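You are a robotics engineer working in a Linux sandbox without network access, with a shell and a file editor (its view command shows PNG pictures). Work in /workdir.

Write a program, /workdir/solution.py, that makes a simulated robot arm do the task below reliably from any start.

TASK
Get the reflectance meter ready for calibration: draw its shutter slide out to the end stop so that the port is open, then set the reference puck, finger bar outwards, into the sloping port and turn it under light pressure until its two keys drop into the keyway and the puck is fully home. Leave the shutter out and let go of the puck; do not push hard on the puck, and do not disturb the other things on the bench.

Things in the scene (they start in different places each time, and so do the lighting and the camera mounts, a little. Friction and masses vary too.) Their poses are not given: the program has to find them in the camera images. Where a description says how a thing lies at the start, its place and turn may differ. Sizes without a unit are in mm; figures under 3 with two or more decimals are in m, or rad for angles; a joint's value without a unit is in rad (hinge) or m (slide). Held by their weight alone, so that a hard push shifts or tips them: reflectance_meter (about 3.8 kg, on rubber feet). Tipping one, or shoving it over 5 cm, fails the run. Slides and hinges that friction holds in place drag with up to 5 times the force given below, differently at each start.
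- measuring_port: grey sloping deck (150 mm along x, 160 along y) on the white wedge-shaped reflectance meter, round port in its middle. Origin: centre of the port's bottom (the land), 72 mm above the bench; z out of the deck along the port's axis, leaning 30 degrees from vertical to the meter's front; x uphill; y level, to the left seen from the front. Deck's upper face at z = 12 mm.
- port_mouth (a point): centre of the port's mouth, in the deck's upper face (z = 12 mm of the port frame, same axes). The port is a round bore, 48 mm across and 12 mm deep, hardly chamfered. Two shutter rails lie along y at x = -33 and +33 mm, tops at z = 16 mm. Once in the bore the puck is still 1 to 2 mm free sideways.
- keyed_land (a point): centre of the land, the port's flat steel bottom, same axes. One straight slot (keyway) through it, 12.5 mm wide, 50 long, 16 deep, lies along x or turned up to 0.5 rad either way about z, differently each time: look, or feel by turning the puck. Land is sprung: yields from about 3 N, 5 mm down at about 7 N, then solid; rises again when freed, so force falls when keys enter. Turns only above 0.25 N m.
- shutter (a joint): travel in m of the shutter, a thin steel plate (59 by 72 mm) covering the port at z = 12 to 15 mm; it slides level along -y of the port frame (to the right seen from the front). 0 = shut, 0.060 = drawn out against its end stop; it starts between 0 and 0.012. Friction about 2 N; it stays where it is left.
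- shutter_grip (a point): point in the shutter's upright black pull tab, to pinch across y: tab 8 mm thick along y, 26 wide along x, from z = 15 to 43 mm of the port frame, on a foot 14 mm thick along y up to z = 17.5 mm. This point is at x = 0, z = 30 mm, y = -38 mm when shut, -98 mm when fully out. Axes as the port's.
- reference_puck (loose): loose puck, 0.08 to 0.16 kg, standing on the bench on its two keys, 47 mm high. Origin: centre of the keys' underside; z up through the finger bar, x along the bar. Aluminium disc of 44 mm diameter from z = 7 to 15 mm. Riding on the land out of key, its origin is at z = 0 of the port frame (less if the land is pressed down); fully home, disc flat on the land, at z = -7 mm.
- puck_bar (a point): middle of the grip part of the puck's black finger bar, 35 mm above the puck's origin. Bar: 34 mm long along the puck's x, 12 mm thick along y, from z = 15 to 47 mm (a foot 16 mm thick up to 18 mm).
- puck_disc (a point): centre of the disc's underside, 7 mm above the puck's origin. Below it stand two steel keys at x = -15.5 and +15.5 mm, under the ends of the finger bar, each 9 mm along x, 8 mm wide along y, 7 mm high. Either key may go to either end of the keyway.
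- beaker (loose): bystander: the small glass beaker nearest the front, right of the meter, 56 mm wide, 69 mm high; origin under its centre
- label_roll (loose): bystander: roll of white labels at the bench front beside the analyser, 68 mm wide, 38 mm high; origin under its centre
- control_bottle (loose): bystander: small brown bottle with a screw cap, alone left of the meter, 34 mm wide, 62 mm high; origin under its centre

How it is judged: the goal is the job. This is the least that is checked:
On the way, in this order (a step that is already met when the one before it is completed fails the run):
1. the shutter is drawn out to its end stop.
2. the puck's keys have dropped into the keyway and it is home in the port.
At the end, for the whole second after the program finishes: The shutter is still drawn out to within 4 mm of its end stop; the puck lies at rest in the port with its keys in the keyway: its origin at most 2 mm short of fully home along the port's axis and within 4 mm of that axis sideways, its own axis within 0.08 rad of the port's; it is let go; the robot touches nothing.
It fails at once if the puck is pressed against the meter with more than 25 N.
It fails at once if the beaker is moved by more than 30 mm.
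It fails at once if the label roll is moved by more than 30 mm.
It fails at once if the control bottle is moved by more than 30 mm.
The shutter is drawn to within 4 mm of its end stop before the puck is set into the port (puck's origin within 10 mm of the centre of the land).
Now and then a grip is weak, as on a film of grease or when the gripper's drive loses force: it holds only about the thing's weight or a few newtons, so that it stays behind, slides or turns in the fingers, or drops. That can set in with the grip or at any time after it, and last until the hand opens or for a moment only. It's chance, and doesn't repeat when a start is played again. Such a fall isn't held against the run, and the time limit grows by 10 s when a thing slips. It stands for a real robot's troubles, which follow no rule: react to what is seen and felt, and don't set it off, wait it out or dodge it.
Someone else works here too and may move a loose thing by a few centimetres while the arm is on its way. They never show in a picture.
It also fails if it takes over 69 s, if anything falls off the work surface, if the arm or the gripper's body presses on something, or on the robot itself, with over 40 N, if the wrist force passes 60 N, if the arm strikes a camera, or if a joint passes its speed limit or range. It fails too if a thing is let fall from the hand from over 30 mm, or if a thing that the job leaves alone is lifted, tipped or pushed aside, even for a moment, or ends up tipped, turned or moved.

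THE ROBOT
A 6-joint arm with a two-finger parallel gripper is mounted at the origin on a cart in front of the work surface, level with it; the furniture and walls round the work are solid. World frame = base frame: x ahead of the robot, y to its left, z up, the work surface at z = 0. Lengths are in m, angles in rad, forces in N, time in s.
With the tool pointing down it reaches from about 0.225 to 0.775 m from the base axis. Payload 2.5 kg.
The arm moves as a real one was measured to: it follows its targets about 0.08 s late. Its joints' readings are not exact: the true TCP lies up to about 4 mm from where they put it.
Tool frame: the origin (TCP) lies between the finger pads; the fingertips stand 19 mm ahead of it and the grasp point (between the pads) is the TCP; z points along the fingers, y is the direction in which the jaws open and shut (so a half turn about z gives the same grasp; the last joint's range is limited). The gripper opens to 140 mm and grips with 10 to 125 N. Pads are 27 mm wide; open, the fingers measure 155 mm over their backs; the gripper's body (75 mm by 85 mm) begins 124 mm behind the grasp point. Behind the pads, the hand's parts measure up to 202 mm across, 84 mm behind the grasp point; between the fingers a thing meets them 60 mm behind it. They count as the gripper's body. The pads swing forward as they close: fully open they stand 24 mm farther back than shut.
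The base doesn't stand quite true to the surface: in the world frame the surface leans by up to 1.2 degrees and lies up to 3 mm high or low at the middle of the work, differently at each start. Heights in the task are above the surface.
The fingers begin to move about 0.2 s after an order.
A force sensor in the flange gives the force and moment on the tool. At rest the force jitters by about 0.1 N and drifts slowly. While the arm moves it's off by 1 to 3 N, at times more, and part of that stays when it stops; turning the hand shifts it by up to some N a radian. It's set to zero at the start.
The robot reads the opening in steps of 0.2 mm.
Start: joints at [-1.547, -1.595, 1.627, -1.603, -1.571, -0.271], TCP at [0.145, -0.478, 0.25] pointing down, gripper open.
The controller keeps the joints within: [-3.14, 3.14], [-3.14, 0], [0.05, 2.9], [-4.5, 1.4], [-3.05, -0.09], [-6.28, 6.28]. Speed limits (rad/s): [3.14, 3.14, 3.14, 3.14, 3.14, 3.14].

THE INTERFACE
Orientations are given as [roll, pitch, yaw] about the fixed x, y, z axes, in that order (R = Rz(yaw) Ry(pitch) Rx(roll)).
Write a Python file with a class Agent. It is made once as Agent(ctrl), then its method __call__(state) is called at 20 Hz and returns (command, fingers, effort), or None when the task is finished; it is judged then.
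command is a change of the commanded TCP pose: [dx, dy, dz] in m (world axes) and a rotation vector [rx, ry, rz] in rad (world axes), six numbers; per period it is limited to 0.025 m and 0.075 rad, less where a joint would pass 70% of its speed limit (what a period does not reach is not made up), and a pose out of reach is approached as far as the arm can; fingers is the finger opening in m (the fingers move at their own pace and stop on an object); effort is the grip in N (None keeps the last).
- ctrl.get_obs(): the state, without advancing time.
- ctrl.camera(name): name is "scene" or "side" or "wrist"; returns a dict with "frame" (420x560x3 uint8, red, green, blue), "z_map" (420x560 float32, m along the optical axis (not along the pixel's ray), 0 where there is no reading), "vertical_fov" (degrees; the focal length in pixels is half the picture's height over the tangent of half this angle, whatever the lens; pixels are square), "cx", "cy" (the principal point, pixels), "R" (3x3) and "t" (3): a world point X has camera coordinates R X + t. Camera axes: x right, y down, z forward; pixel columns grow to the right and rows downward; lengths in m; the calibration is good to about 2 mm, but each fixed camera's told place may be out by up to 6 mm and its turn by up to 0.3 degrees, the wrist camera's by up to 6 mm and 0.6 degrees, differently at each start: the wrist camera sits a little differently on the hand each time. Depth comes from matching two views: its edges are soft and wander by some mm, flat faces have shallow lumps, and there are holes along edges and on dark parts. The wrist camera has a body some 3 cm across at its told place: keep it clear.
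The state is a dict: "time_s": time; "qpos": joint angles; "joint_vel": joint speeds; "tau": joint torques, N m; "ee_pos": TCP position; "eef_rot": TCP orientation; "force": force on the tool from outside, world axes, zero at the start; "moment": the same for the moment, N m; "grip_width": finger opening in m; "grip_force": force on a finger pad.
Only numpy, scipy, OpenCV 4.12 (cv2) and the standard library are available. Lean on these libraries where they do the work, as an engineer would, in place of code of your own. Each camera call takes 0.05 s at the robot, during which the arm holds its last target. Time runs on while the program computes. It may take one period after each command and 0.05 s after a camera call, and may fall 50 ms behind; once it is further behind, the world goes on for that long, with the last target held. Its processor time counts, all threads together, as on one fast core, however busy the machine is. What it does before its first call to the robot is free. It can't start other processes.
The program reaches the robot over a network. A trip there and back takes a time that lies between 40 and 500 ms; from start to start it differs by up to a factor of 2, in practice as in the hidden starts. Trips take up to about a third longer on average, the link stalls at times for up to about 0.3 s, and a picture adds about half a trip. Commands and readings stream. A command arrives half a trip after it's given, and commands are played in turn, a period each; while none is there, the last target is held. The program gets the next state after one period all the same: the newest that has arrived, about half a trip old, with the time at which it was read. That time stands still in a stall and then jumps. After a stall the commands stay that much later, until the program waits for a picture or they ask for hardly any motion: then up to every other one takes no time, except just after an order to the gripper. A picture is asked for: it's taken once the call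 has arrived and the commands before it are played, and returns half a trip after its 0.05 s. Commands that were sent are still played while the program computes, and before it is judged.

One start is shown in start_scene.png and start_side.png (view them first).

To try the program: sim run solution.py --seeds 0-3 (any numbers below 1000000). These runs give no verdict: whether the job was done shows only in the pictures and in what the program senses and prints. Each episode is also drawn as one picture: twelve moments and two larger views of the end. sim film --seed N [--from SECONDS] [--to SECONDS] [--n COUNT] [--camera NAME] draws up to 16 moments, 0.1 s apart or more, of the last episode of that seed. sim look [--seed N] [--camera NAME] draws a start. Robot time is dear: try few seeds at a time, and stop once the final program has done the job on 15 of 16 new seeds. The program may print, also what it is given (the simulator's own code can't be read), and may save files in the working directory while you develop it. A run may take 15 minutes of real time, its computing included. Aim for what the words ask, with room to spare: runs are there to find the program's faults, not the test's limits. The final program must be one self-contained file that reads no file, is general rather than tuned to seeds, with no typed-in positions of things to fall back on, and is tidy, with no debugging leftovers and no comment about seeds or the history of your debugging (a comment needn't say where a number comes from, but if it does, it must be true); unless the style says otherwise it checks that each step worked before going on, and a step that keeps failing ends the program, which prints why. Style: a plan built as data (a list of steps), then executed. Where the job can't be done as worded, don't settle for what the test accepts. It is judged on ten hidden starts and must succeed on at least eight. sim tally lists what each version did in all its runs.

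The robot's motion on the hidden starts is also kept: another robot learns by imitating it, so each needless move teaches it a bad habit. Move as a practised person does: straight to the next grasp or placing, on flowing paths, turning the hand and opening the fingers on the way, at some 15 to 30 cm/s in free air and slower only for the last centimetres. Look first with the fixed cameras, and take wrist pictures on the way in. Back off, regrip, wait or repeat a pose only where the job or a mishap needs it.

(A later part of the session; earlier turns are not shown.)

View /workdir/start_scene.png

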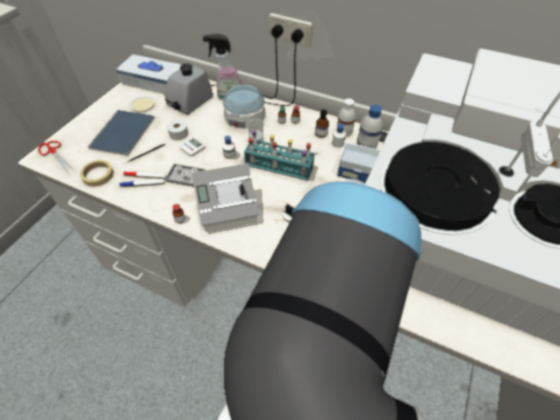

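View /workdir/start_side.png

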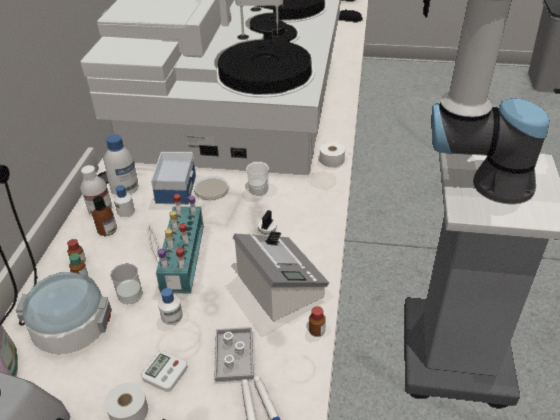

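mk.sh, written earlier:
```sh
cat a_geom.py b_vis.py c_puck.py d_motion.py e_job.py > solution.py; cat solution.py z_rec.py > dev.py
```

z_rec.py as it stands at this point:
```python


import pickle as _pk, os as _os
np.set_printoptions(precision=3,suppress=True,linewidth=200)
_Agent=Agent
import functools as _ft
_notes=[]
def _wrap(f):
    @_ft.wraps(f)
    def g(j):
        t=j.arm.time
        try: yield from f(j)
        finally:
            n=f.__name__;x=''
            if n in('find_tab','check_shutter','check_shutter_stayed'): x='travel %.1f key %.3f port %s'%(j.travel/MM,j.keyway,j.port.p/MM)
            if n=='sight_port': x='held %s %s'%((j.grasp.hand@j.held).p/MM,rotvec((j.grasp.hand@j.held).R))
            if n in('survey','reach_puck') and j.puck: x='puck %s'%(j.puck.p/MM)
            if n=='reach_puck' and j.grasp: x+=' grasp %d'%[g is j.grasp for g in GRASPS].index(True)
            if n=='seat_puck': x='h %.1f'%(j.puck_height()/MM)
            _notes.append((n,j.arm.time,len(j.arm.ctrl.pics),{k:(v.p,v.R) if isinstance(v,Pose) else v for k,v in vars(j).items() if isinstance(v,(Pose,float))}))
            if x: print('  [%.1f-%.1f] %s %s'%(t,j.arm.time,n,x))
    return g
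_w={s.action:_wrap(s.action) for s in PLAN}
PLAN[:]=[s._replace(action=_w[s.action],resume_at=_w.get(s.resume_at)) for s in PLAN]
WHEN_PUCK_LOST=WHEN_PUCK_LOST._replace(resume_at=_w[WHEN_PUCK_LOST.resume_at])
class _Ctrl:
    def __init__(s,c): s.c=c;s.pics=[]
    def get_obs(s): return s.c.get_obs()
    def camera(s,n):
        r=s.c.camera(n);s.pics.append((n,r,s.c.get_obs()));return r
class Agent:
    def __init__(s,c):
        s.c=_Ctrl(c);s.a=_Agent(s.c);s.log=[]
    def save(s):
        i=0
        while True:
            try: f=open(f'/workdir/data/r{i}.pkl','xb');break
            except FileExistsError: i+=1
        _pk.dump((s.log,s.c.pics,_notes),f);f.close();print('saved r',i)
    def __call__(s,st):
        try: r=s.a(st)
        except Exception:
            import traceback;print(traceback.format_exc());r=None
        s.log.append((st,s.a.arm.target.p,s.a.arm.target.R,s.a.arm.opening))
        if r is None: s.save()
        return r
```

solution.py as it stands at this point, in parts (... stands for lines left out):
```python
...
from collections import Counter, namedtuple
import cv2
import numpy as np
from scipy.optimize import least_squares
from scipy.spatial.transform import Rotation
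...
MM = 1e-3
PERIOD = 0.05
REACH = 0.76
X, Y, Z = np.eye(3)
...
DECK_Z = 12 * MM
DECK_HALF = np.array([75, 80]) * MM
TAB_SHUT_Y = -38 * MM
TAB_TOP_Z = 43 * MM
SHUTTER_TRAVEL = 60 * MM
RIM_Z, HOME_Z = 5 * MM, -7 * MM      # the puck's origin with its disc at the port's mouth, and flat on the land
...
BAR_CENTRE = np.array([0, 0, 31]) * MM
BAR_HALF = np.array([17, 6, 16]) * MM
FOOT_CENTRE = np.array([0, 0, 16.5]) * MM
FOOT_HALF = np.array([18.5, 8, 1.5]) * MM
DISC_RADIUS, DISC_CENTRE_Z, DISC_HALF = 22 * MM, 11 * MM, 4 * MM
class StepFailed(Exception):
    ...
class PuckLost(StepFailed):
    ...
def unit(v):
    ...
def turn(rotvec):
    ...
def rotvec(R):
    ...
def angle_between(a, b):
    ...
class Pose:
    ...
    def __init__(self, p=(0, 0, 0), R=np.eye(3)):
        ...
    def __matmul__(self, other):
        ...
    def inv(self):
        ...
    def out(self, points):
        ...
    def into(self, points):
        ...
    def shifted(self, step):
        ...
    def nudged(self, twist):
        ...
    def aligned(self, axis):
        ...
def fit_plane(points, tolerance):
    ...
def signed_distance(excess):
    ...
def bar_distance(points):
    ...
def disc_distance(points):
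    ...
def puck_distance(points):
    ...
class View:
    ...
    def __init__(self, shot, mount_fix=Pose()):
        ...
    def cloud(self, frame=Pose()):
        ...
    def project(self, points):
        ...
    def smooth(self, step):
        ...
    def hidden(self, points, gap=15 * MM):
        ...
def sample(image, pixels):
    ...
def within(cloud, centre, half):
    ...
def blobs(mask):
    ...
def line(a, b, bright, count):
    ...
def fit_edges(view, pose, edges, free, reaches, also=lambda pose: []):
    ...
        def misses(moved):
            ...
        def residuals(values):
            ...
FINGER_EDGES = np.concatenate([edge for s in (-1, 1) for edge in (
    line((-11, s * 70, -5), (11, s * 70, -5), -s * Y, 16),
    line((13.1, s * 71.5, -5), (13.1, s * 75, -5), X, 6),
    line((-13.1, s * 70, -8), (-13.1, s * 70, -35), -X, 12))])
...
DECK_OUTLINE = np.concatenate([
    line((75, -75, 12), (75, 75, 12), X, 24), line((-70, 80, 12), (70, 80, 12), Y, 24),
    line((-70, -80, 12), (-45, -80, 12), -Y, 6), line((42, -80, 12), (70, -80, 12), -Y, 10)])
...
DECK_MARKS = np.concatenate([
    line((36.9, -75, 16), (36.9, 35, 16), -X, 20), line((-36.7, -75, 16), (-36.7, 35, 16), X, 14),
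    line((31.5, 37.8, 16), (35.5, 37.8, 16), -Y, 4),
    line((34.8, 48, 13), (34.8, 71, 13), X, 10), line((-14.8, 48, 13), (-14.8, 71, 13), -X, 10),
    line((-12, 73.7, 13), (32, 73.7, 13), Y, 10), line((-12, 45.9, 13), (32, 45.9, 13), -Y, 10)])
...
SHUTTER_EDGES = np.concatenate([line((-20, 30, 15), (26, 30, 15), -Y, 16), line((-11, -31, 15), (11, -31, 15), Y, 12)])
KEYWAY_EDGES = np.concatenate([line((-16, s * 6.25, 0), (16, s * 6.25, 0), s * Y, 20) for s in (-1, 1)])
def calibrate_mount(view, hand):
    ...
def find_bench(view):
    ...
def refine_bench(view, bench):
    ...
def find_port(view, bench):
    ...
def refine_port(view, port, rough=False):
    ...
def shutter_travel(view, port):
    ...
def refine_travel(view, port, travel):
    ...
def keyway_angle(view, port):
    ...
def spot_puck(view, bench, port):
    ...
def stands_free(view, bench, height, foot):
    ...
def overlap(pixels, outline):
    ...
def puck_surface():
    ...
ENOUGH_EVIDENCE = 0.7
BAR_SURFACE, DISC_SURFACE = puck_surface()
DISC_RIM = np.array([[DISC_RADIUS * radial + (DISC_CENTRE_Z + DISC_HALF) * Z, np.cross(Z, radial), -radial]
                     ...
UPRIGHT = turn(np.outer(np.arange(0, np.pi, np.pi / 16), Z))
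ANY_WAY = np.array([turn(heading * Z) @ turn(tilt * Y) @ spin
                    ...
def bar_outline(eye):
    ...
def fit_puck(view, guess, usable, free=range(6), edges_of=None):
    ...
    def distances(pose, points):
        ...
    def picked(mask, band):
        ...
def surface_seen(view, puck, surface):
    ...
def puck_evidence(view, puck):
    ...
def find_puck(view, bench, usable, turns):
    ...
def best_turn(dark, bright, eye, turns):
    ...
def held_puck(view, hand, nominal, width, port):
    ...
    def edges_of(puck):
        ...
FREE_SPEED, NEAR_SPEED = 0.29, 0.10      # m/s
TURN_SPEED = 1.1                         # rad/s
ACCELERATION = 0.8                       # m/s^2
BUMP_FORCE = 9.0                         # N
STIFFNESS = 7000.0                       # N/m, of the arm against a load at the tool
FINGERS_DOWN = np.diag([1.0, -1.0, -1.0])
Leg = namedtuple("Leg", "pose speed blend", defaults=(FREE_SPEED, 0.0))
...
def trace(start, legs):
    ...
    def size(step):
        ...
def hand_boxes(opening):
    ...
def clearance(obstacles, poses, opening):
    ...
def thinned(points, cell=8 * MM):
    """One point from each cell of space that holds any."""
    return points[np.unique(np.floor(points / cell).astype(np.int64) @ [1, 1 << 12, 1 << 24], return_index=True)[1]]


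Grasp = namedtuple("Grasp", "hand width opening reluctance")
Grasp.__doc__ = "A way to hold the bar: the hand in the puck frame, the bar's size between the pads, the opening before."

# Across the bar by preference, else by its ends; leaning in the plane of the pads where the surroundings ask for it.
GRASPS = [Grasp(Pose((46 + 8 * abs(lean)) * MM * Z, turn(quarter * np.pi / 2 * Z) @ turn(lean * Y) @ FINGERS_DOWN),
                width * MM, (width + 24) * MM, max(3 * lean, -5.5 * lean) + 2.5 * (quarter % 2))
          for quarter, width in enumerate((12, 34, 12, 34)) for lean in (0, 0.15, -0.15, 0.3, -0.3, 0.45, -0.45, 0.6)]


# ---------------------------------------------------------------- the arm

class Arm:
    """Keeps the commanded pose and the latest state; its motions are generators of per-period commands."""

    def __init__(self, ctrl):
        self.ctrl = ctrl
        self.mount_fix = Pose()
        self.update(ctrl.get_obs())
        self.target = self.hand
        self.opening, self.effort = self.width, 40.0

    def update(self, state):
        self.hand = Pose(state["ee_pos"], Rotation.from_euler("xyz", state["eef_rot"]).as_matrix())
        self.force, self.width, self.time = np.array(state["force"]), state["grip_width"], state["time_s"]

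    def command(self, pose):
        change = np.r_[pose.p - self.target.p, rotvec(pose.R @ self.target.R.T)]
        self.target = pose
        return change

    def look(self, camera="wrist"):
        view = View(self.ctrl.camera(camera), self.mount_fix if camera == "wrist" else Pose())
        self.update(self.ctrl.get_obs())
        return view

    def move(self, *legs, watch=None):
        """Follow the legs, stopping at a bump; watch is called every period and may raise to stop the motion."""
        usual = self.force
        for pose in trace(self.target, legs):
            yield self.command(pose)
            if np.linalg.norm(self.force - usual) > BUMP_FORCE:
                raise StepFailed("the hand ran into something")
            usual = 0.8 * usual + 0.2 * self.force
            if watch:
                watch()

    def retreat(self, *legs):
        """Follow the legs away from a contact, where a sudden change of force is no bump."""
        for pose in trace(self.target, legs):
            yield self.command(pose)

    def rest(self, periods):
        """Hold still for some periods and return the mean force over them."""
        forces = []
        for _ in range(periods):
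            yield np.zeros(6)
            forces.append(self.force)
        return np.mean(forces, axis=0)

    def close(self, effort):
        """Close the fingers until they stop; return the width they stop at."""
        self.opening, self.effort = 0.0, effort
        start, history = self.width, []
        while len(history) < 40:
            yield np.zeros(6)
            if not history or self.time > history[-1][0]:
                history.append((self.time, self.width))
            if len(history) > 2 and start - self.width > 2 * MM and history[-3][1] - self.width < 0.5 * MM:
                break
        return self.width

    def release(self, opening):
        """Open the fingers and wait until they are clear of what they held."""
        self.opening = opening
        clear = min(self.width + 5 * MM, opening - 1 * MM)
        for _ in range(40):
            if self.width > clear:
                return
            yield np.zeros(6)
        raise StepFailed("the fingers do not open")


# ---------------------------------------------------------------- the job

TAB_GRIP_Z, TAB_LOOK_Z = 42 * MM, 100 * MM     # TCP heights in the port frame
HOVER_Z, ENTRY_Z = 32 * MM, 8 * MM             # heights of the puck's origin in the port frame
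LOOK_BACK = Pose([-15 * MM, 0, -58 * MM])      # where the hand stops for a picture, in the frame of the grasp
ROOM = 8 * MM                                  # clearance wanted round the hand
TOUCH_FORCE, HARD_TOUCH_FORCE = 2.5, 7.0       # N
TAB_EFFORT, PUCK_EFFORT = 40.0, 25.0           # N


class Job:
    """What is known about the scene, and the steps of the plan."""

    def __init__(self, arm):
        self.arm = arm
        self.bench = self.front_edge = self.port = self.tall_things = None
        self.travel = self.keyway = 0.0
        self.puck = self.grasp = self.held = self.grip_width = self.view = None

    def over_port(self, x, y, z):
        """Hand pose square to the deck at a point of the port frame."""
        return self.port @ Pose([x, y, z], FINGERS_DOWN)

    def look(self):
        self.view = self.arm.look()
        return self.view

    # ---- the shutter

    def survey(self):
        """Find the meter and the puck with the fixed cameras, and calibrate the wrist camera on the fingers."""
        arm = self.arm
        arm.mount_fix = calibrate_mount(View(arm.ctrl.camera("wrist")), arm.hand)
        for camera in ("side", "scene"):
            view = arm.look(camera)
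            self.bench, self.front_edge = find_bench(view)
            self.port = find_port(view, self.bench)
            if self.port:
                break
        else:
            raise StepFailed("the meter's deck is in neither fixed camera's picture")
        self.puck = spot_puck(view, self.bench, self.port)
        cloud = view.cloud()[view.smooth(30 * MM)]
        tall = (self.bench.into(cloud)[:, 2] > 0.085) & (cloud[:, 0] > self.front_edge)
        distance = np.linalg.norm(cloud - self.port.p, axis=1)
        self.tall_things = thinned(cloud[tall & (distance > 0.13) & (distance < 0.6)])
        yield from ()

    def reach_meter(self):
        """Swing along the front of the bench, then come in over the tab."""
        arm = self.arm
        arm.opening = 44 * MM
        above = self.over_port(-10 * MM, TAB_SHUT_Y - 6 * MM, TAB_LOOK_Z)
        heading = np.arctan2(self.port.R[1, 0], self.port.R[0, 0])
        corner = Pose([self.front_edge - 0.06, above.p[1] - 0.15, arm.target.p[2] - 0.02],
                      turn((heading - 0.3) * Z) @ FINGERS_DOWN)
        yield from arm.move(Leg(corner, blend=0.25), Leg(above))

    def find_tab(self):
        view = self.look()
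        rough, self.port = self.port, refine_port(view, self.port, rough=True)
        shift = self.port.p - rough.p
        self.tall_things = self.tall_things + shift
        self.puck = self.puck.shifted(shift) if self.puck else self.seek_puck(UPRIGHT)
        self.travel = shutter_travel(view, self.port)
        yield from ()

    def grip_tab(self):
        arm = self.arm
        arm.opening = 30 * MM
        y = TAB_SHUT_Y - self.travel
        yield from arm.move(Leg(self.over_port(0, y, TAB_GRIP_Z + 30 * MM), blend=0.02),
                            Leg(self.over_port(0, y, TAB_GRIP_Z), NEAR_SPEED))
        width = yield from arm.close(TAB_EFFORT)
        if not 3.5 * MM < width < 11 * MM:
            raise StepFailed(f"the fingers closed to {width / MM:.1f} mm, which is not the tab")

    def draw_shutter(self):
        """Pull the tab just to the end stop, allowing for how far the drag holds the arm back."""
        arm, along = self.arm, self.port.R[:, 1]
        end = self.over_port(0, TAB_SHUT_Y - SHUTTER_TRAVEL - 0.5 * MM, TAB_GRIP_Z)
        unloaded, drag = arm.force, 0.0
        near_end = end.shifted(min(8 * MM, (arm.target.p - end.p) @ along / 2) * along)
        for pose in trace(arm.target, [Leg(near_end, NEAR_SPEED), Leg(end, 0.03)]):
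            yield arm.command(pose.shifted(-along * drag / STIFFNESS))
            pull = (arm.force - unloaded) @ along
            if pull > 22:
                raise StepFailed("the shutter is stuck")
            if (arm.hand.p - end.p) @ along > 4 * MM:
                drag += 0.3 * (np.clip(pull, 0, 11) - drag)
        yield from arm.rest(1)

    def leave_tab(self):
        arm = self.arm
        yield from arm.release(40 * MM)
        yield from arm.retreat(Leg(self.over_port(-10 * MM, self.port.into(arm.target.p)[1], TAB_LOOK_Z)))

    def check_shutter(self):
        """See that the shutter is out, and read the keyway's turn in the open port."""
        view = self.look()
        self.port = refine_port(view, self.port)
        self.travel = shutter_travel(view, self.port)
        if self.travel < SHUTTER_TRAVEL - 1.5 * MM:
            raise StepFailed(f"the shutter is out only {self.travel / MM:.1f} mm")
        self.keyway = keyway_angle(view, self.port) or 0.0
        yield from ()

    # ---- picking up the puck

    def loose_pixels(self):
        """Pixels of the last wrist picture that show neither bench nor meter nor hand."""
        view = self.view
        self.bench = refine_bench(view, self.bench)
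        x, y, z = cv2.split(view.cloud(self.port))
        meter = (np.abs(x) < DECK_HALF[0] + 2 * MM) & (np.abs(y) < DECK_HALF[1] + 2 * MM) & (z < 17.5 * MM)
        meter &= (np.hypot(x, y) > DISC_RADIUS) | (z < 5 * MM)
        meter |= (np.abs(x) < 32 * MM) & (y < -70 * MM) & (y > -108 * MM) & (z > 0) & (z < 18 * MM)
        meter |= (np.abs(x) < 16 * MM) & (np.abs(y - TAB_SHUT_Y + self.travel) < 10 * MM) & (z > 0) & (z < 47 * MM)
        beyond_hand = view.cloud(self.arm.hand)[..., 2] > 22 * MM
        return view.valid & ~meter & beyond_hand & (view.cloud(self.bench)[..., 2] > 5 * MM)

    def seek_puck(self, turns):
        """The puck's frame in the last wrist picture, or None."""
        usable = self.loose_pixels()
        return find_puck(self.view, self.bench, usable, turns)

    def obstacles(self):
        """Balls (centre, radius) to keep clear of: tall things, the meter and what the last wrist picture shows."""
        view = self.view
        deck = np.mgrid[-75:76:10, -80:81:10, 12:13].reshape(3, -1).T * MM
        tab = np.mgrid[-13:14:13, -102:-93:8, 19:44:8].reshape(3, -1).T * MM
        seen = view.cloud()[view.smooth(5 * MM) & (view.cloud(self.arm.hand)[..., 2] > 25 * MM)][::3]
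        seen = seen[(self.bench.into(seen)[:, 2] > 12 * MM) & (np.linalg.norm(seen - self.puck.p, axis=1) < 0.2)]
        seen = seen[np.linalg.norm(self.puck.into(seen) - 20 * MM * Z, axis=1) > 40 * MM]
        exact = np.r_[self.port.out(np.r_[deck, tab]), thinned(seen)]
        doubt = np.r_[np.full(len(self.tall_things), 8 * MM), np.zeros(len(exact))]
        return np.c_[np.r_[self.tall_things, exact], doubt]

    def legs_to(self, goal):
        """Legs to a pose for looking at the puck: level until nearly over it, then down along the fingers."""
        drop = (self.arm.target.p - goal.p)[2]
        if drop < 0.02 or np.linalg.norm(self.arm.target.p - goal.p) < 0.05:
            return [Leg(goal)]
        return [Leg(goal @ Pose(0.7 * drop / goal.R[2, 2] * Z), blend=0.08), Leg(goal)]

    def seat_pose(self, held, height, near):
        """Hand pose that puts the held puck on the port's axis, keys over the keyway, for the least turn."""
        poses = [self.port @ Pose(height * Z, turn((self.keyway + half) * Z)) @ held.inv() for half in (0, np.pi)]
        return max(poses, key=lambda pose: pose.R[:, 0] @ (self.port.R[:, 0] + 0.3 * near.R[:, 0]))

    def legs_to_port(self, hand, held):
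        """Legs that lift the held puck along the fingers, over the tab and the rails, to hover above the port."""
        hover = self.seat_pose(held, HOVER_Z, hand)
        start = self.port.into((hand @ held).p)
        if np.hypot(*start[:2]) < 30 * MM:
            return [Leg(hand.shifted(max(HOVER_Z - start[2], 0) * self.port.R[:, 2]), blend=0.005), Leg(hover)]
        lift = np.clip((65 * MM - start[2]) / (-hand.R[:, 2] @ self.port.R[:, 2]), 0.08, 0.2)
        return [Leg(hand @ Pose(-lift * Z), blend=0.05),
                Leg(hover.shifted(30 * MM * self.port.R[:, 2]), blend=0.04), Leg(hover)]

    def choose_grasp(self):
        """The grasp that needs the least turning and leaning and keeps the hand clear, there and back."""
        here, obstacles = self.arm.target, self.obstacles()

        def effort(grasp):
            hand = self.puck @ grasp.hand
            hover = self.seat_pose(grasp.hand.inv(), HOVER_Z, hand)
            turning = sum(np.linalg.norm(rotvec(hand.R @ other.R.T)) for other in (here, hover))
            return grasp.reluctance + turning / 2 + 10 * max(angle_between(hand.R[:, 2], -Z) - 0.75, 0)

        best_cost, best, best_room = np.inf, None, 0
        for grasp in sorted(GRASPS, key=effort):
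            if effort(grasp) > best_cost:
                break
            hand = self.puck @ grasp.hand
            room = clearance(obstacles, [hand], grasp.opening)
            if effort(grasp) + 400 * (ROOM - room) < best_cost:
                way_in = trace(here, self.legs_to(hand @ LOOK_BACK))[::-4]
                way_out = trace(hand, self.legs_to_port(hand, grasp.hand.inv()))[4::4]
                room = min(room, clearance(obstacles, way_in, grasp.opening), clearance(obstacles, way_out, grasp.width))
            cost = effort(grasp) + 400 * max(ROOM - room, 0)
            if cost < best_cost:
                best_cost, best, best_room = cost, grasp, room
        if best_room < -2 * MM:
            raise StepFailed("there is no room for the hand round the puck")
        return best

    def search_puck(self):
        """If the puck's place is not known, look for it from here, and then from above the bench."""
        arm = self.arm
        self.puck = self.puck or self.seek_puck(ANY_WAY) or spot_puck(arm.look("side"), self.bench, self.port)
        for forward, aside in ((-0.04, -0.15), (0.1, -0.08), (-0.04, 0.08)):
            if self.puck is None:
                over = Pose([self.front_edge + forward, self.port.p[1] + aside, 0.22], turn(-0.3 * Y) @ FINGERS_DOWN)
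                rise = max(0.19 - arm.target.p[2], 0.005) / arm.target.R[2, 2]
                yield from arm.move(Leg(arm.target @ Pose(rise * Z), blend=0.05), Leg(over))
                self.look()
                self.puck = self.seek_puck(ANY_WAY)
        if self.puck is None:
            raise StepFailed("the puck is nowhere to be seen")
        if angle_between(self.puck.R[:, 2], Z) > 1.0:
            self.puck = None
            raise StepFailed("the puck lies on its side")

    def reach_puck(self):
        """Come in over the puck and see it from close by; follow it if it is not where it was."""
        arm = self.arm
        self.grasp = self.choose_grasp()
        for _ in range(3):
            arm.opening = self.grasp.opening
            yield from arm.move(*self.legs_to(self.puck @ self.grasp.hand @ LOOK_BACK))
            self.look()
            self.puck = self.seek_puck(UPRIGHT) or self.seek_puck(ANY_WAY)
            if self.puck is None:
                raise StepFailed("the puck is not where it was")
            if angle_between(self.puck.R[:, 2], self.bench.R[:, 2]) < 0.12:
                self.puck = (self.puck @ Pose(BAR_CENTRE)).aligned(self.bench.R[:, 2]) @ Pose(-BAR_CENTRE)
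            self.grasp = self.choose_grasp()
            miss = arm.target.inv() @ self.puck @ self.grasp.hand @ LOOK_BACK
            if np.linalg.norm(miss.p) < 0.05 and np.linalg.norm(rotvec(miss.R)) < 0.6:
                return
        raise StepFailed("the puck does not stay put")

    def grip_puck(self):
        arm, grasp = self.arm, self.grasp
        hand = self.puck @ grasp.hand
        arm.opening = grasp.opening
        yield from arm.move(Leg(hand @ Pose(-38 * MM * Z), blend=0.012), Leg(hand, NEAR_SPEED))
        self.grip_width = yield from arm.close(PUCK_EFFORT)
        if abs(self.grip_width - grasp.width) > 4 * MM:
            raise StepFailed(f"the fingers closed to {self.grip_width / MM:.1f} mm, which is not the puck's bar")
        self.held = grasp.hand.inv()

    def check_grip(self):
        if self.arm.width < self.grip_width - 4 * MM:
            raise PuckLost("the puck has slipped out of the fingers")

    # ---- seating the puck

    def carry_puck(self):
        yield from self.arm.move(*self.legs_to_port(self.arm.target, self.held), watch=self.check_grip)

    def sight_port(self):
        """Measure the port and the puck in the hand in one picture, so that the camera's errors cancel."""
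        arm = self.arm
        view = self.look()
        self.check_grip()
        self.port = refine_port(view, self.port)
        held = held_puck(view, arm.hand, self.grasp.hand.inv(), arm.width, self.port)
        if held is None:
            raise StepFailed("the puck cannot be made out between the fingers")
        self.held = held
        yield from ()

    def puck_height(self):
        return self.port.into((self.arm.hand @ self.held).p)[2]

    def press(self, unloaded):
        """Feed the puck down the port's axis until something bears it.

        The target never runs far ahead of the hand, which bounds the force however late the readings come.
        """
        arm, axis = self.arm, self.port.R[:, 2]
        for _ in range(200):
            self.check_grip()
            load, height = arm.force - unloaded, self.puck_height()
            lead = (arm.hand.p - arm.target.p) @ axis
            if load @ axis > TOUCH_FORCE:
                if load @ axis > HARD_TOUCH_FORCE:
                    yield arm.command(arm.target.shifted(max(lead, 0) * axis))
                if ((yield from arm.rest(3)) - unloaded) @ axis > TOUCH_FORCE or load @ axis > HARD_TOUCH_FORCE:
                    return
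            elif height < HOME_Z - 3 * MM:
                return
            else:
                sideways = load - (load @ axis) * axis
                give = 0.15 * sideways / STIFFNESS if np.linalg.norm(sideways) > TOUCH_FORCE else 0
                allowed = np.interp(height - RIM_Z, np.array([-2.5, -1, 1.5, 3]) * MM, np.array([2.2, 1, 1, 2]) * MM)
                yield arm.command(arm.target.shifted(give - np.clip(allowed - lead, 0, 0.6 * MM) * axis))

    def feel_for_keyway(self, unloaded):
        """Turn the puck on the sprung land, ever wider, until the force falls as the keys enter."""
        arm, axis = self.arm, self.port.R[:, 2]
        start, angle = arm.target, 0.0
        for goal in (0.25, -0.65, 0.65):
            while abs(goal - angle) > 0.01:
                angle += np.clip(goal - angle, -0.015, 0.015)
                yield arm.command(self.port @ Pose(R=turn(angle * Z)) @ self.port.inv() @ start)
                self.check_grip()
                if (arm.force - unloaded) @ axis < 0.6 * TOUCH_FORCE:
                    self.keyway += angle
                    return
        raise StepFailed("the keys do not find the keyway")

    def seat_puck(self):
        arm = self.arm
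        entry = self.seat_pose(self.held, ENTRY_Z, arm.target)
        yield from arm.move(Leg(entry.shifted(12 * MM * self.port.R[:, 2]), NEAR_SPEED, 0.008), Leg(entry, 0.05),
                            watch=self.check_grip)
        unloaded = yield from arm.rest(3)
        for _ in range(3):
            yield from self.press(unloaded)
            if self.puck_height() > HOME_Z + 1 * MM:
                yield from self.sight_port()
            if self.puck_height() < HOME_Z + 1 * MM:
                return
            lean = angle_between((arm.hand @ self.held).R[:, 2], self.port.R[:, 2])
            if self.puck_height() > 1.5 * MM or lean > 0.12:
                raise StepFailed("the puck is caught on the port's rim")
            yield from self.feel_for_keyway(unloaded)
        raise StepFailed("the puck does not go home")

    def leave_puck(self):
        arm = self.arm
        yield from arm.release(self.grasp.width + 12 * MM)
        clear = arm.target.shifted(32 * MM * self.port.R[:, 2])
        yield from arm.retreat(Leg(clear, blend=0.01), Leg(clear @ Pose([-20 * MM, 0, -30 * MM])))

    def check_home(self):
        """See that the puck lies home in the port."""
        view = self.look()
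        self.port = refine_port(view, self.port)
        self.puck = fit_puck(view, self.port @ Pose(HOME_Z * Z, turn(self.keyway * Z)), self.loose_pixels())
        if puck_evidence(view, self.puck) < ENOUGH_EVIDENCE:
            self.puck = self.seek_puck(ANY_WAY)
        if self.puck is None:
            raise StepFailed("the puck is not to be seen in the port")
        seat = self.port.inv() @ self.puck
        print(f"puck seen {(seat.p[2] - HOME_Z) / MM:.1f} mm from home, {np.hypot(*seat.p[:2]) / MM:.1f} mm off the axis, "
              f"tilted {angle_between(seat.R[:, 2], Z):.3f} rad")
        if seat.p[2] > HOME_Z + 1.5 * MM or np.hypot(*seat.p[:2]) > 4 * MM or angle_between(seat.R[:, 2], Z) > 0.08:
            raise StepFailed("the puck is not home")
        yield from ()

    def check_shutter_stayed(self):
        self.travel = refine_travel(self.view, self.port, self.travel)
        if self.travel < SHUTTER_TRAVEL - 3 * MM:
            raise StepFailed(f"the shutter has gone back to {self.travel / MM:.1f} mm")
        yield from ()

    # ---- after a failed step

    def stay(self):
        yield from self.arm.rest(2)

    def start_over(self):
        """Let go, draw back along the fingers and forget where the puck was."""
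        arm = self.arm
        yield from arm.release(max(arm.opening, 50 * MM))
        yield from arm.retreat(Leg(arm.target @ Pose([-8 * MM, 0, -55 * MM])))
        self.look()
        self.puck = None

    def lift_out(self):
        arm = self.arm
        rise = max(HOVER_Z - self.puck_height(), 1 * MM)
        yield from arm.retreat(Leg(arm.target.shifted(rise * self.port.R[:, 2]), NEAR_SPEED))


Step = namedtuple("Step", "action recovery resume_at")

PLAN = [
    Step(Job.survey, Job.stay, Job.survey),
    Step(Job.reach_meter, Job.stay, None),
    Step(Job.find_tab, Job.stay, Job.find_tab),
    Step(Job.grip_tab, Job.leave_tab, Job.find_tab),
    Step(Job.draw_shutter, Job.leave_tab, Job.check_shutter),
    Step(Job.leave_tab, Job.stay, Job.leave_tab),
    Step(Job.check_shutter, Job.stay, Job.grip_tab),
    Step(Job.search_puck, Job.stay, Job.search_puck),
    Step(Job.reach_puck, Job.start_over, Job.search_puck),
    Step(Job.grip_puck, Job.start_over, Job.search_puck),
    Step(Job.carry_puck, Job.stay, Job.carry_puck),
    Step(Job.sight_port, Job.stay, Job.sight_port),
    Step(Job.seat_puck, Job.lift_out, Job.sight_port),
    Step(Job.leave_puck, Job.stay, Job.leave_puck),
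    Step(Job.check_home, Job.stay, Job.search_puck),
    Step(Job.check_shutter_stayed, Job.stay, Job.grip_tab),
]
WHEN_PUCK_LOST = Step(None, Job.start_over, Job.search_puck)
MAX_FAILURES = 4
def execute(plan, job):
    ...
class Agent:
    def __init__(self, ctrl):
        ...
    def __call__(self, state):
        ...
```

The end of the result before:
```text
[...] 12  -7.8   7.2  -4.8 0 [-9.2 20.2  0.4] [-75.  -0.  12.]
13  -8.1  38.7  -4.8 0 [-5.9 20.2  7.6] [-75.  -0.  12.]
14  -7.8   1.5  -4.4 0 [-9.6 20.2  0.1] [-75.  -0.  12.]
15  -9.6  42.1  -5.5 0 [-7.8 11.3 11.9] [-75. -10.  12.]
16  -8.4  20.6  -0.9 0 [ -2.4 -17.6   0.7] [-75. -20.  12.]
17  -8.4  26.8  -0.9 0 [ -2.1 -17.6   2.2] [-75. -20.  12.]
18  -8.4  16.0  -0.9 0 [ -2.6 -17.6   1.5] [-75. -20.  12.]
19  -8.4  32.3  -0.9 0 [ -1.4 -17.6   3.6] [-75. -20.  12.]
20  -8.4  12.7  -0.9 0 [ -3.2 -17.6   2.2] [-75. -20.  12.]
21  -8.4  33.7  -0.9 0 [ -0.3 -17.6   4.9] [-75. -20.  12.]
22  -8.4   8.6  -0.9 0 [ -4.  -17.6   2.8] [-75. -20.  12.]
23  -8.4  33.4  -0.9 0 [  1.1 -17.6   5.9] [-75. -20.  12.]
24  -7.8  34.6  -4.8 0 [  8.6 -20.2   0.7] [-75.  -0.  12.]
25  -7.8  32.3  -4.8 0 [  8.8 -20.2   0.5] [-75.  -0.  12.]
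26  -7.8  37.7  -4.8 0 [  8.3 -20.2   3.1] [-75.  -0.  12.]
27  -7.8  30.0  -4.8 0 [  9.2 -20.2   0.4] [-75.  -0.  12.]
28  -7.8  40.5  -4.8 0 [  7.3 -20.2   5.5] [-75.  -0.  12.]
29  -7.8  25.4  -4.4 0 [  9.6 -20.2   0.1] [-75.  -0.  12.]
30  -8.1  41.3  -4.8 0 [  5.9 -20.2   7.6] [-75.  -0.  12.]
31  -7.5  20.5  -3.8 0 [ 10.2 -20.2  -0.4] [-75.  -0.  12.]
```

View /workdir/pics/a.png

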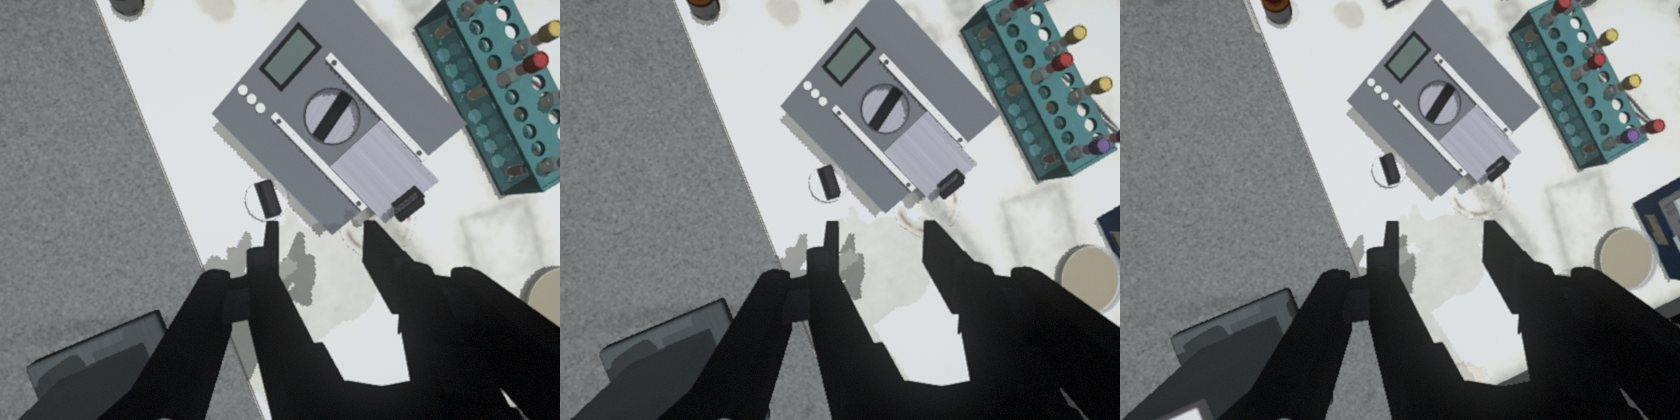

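```bash
cd /workdir; python3 - <<'E'
s=open('d_motion.py').read()
a=s.index("# Across the bar by pref");b=s.index("# ---------------------------------------------------------------- the arm")
s=s[:a]+'''
def grasps(slack, offsets):
    """Across the bar by preference, else by its ends; leaning or off centre in the plane of the pads if need be."""
    return [Grasp(Pose(R=turn(quarter * np.pi / 2 * Z))
                  @ Pose([offset, 0, (46 + 8 * abs(lean)) * MM], turn(lean * Y) @ FINGERS_DOWN),
                  width, width + slack, max(3 * lean, -5.5 * lean) + 2.5 * (quarter % 2) + 50 * abs(offset))
            for quarter, width in enumerate(2 * BAR_HALF[[1, 0, 1, 0]])
            for lean in (0, 0.15, -0.15, 0.3, -0.3, 0.45, -0.45, 0.6) for offset in offsets]


ROOMY_GRASPS = grasps(24 * MM, [0])
TIGHT_GRASPS = grasps(8 * MM, [0, -10 * MM, 10 * MM])


'''+s[b:]
open('d_motion.py','w').write(s)
s=open('e_job.py').read()
a=s.index("        best_cost, best, best_room");b=s.index("    def search_puck")
s=s[:a]+'''        def best_of(grasps):
            best_cost, best, best_room = np.inf, None, 0
            for cost, grasp in sorted(((effort(grasp), grasp) for grasp in grasps), key=lambda pair: pair[0]):
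                if cost > best_cost:
                    break
                hand = self.puck @ grasp.hand
                room = clearance(obstacles, [hand], grasp.opening)
                if cost + 400 * (ROOM - room) < best_cost:
                    way_in = trace(here, self.legs_to(hand @ LOOK_BACK))[::-4]
                    way_out = trace(hand, self.legs_to_port(hand, grasp.hand.inv()))[4::4]
                    room = min(room, clearance(obstacles, way_in, grasp.opening),
                               clearance(obstacles, way_out, grasp.width))
                cost += 400 * max(ROOM - room, 0)
                if cost < best_cost:
                    best_cost, best, best_room = cost, grasp, room
            return best, best_room

        for grasps, least_room in ((ROOMY_GRASPS, 2 * MM), (TIGHT_GRASPS, -2 * MM)):
            grasp, room = best_of(grasps)
            if room > least_room:
                return grasp
        raise StepFailed("there is no room for the hand round the puck")

'''+s[b:]
s=s.replace("best_of(grasps):","best_of(choices):").replace("for grasp in grasps), key","for grasp in choices), key").replace("for grasps, least_room","for choices, least_room").replace("= best_of(grasps)","= best_of(choices)")
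s=s.replace('''        yield from arm.release(max(arm.opening, 50 * MM))
        yield from arm.retreat(Leg(arm.target @ Pose([-8 * MM, 0, -55 * MM])))
''','''        yield from arm.release(self.grasp.opening if self.grasp else arm.opening)
        back = np.clip(0.19 - arm.target.p[2], 10 * MM, 55 * MM)
        yield from arm.retreat(Leg(arm.target @ Pose([-0.2 * back, 0, -back])))
''')
s=s.replace("Step(Job.search_puck, Job.stay, Job.search_puck)","Step(Job.search_puck, None, None)").replace("Step(Job.reach_meter, Job.stay, None)","Step(Job.reach_meter, None, None)")
s=s.replace("            self.puck = None\n            raise StepFailed(\"the puck lies","            raise StepFailed(\"the puck lies")
s=s.replace("arm.release(self.grasp.width + 12 * MM)","arm.release(self.grasp.width + 12 * MM)")
open('e_job.py','w').write(s)
s=open('z_rec.py').read()
s=s.replace("for g in GRASPS]","for g in ROOMY_GRASPS+TIGHT_GRASPS]")
open('z_rec.py','w').write(s)
E
sh mk.sh; sed -i 's/GRASPS/ROOMY_GRASPS/' h.py
cat solution.py i2.py z_rec.py > inj2.py; sim run inj2.py --seeds 4 ; sim run dev.py --seeds 100-107
```

```text
seed 4: ran (23.12 s, 0.52 s of it while the program computed)
  peaks (forces smoothed over 0.04 s; joint_speed as a share of its limit): {'wrist_N': 10.41, 'joint_speed': 0.4}
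  printed:
      [0.0-0.2] survey puck [473.18  274.819  -0.037]
      [3.9-4.2] find_tab travel 11.1 key 0.000 port [548.673 387.239  72.346]
      [7.2-7.4] check_shutter travel 59.6 key 0.205 port [548.749 387.171  72.043]
      [7.4-9.4] reach_puck puck [471.102 266.268   2.544] grasp 0
      drop mode 1 at 11.1333
    11.7 s: carry_puck failed: the puck has slipped out of the fingers
      [12.9-14.2] reach_puck puck [474.427 339.493   5.174] grasp 21
    16.2 s: carry_puck failed: the hand ran into something
      [17.8-18.0] sight_port held [ 0.049 -0.    -3.658] [ 0.    -0.022  0.   ]
      [18.0-20.6] seat_puck h -8.6
    puck seen -0.2 mm from home, 2.8 mm off the axis, tilted 0.012 rad
      [21.7-21.7] check_shutter_stayed travel 59.9 key 0.205 port [549.201 387.053  73.936]
    done: the shutter is out and the puck is home
    saved r 21
seed 4 drawn, picture: /workdir/pics/film_49_4.png
1 run
seed 100: ran (6.12 s, 0.07 s of it while the program computed)
  peaks (forces smoothed over 0.04 s; joint_speed as a share of its limit): {'wrist_N': 3.45, 'joint_speed': 0.38}
  printed:
      [0.0-0.3] survey puck [478.1   151.774  -4.029]
      [3.8-4.0] find_tab travel 0.0 key 0.000 port [591.598 295.972  66.435]
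    4.0 s: find_tab failed: the deck is not clear in the wrist picture
      [4.1-4.2] find_tab travel 0.0 key 0.000 port [591.598 295.972  66.435]
    4.2 s: find_tab failed: the deck is not clear in the wrist picture
      [4.4-4.5] find_tab travel 0.0 key 0.000 port [591.598 295.972  66.435]
    4.5 s: find_tab failed: the deck is not clear in the wrist picture
      [4.6-4.8] find_tab travel 0.0 key 0.000 port [591.598 295.972  66.435]
    4.8 s: find_tab failed: the deck is not clear in the wrist picture
    giving up at find_tab: the deck is not clear in the wrist picture
    saved r 22
seed 101: ran (19.14 s, 0.36 s of it while the program computed)
  peaks (forces smoothed over 0.04 s; joint_speed as a share of its limit): {'wrist_N': 11.05, 'joint_speed': 0.42}
  printed:
      [0.0-0.3] survey puck [444.465 317.266  -1.48 ]
      [3.9-4.2] find_tab travel 4.3 key 0.000 port [539.174 369.195  67.175]
      [7.4-7.6] check_shutter travel 59.5 key 0.008 port [539.345 369.268  66.765]
      [7.6-10.0] reach_puck puck [442.335 313.348  -4.969] grasp 16
      [13.5-13.7] sight_port held [0.606 0.    0.204] [-0.     0.009  0.   ]
      [13.7-16.6] seat_puck h -8.2
    puck seen -0.1 mm from home, 2.0 mm off the axis, tilted 0.009 rad
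      [17.7-17.7] check_shutter_stayed travel 60.1 key 0.008 port [538.99  369.333  67.285]
    done: the shutter is out and the puck is home
    saved r 25
seed 102: ran (18.09 s, 0.33 s of it while the program computed)
  peaks (forces smoothed over 0.04 s; joint_speed as a share of its limit): {'wrist_N': 13.02, 'joint_speed': 0.45}; upsets: ['reference_puck was moved 26 mm at 3.3 s']
  printed:
      [0.0-0.3] survey puck [487.746 275.195   0.448]
      [4.1-4.3] find_tab travel 1.8 key 0.000 port [499.942 430.172  69.81 ]
      [7.6-8.0] check_shutter travel 59.8 key 0.423 port [500.062 430.225  69.007]
      [8.0-9.4] reach_puck puck [461.741 285.664  -3.177] grasp 0
      [12.0-12.4] sight_port held [0.133 0.    0.245] [-0.    -0.008  0.   ]
      [12.4-15.4] seat_puck h -8.1
    puck seen 0.0 mm from home, 1.9 mm off the axis, tilted 0.016 rad
      [16.7-16.7] check_shutter_stayed travel 60.1 key 0.423 port [500.157 429.983  70.198]
    done: the shutter is out and the puck is home
    saved r 23
seed 103: ran (18.75 s, 0.38 s of it while the program computed)
  peaks (forces smoothed over 0.04 s; joint_speed as a share of its limit): {'wrist_N': 10.13, 'joint_speed': 0.46}; upsets: ['reference_puck was moved 18 mm at 2.9 s']
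  printed:
      [0.0-0.3] survey puck [428.925 136.388  -5.5  ]
      [3.8-4.3] find_tab travel 0.4 key 0.000 port [543.047 331.974  67.203]
      [7.6-7.9] check_shutter travel 59.6 key -0.306 port [543.112 332.018  66.887]
      [7.9-9.8] reach_puck puck [429.126 106.991  -4.871] grasp 0
      [13.1-13.3] sight_port held [0.114 0.    0.596] [ 0.    -0.012  0.   ]
      [13.3-16.1] seat_puck h -8.1
    puck seen -0.2 mm from home, 1.9 mm off the axis, tilted 0.015 rad
      [17.3-17.3] check_shutter_stayed travel 59.9 key -0.306 port [542.886 331.996  67.385]
    done: the shutter is out and the puck is home
    saved r 24
seed 104: ran (18.83 s, 0.25 s of it while the program computed)
  peaks (forces smoothed over 0.04 s; joint_speed as a share of its limit): {'wrist_N': 12.96, 'joint_speed': 0.41}
  printed:
      [0.0-0.4] survey puck [440.521 248.142   4.455]
      [3.9-4.1] find_tab travel 3.2 key 0.000 port [523.453 367.292  70.081]
      [7.4-7.6] check_shutter travel 59.7 key 0.062 port [523.409 367.327  69.312]
      [7.6-9.6] reach_puck puck [445.365 238.094  -1.611] grasp 16
      [12.9-13.2] sight_port held [ 0.553 -0.     0.237] [0.   0.02 0.  ]
      [13.2-16.1] seat_puck h -7.6
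    puck seen -0.2 mm from home, 1.8 mm off the axis, tilted 0.007 rad
      [17.4-17.4] check_shutter_stayed travel 60.1 key 0.062 port [523.351 367.103  70.566]
    done: the shutter is out and the puck is home
    saved r 26
seed 105: ran (18.23 s, 0.41 s of it while the program computed)
  peaks (forces smoothed over 0.04 s; joint_speed as a share of its limit): {'wrist_N': 8.5, 'joint_speed': 0.37}; upsets: ['reference_puck was moved 29 mm at 7.9 s']
  printed:
      [0.0-0.3] survey puck [509.134 115.005   3.928]
      [4.0-4.2] find_tab travel 7.4 key 0.000 port [578.105 380.255  71.108]
      [7.4-7.5] check_shutter travel 60.2 key 0.233 port [577.846 380.522  70.749]
      [7.5-9.2] reach_puck puck [531.412 132.797   0.107] grasp 2
      [12.5-13.0] sight_port held [-0.126 -0.     0.695] [ 0.    -0.013  0.   ]
      [13.0-15.7] seat_puck h -7.8
    puck seen -0.1 mm from home, 1.8 mm off the axis, tilted 0.014 rad
      [16.8-16.8] check_shutter_stayed travel 60.4 key 0.233 port [578.142 380.209  70.808]
    done: the shutter is out and the puck is home
    saved r 29
seed 106: ran (19.66 s, 0.35 s of it while the program computed)
  peaks (forces smoothed over 0.04 s; joint_speed as a share of its limit): {'wrist_N': 10.71, 'joint_speed': 0.44}
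  printed:
      [0.0-0.3] survey puck [545.973 126.336  -0.203]
      [3.7-4.2] find_tab travel 3.1 key 0.000 port [493.197 316.718  69.775]
      [7.4-7.6] check_shutter travel 59.8 key -0.454 port [492.923 316.845  69.732]
      [7.6-9.7] reach_puck puck [542.398 119.815  -2.661] grasp 1
      [13.7-14.0] sight_port held [-0.095  0.     0.538] [-0.    -0.012  0.   ]
      [14.0-17.0] seat_puck h -8.0
    puck seen -0.1 mm from home, 1.7 mm off the axis, tilted 0.029 rad
      [18.2-18.2] check_shutter_stayed travel 60.0 key -0.454 port [493.299 316.561  69.929]
    done: the shutter is out and the puck is home
    saved r 27
seed 107: ran (18.57 s, 0.23 s of it while the program computed)
  peaks (forces smoothed over 0.04 s; joint_speed as a share of its limit): {'wrist_N': 10.66, 'joint_speed': 0.39}
  printed:
      [0.0-0.3] survey puck [490.239 263.262  -0.849]
      [4.2-4.5] find_tab travel 11.6 key 0.000 port [586.123 387.869  67.658]
      [7.6-7.8] check_shutter travel 60.4 key -0.210 port [586.01  388.235  67.672]
      [7.8-9.6] reach_puck puck [485.162 252.224  -2.697] grasp 0
      [12.8-13.0] sight_port held [-0.297  0.     0.987] [ 0.    -0.009 -0.   ]
      [13.0-15.9] seat_puck h -7.8
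    puck seen -0.1 mm from home, 2.0 mm off the axis, tilted 0.008 rad
      [17.2-17.2] check_shutter_stayed travel 60.5 key -0.210 port [586.152 387.422  67.578]
    done: the shutter is out and the puck is home
    saved r 28
seed 100 drawn, picture: /workdir/pics/film_57_100.png
seed 101 drawn, picture: /workdir/pics/film_57_101.png
seed 102 drawn, picture: /workdir/pics/film_57_102.png
seed 103 drawn, picture: /workdir/pics/film_57_103.png
seed 104 drawn, picture: /workdir/pics/film_57_104.png
seed 105 drawn, picture: /workdir/pics/film_57_105.png
seed 106 drawn, picture: /workdir/pics/film_57_106.png
seed 107 drawn, picture: /workdir/pics/film_57_107.png
8 run
```

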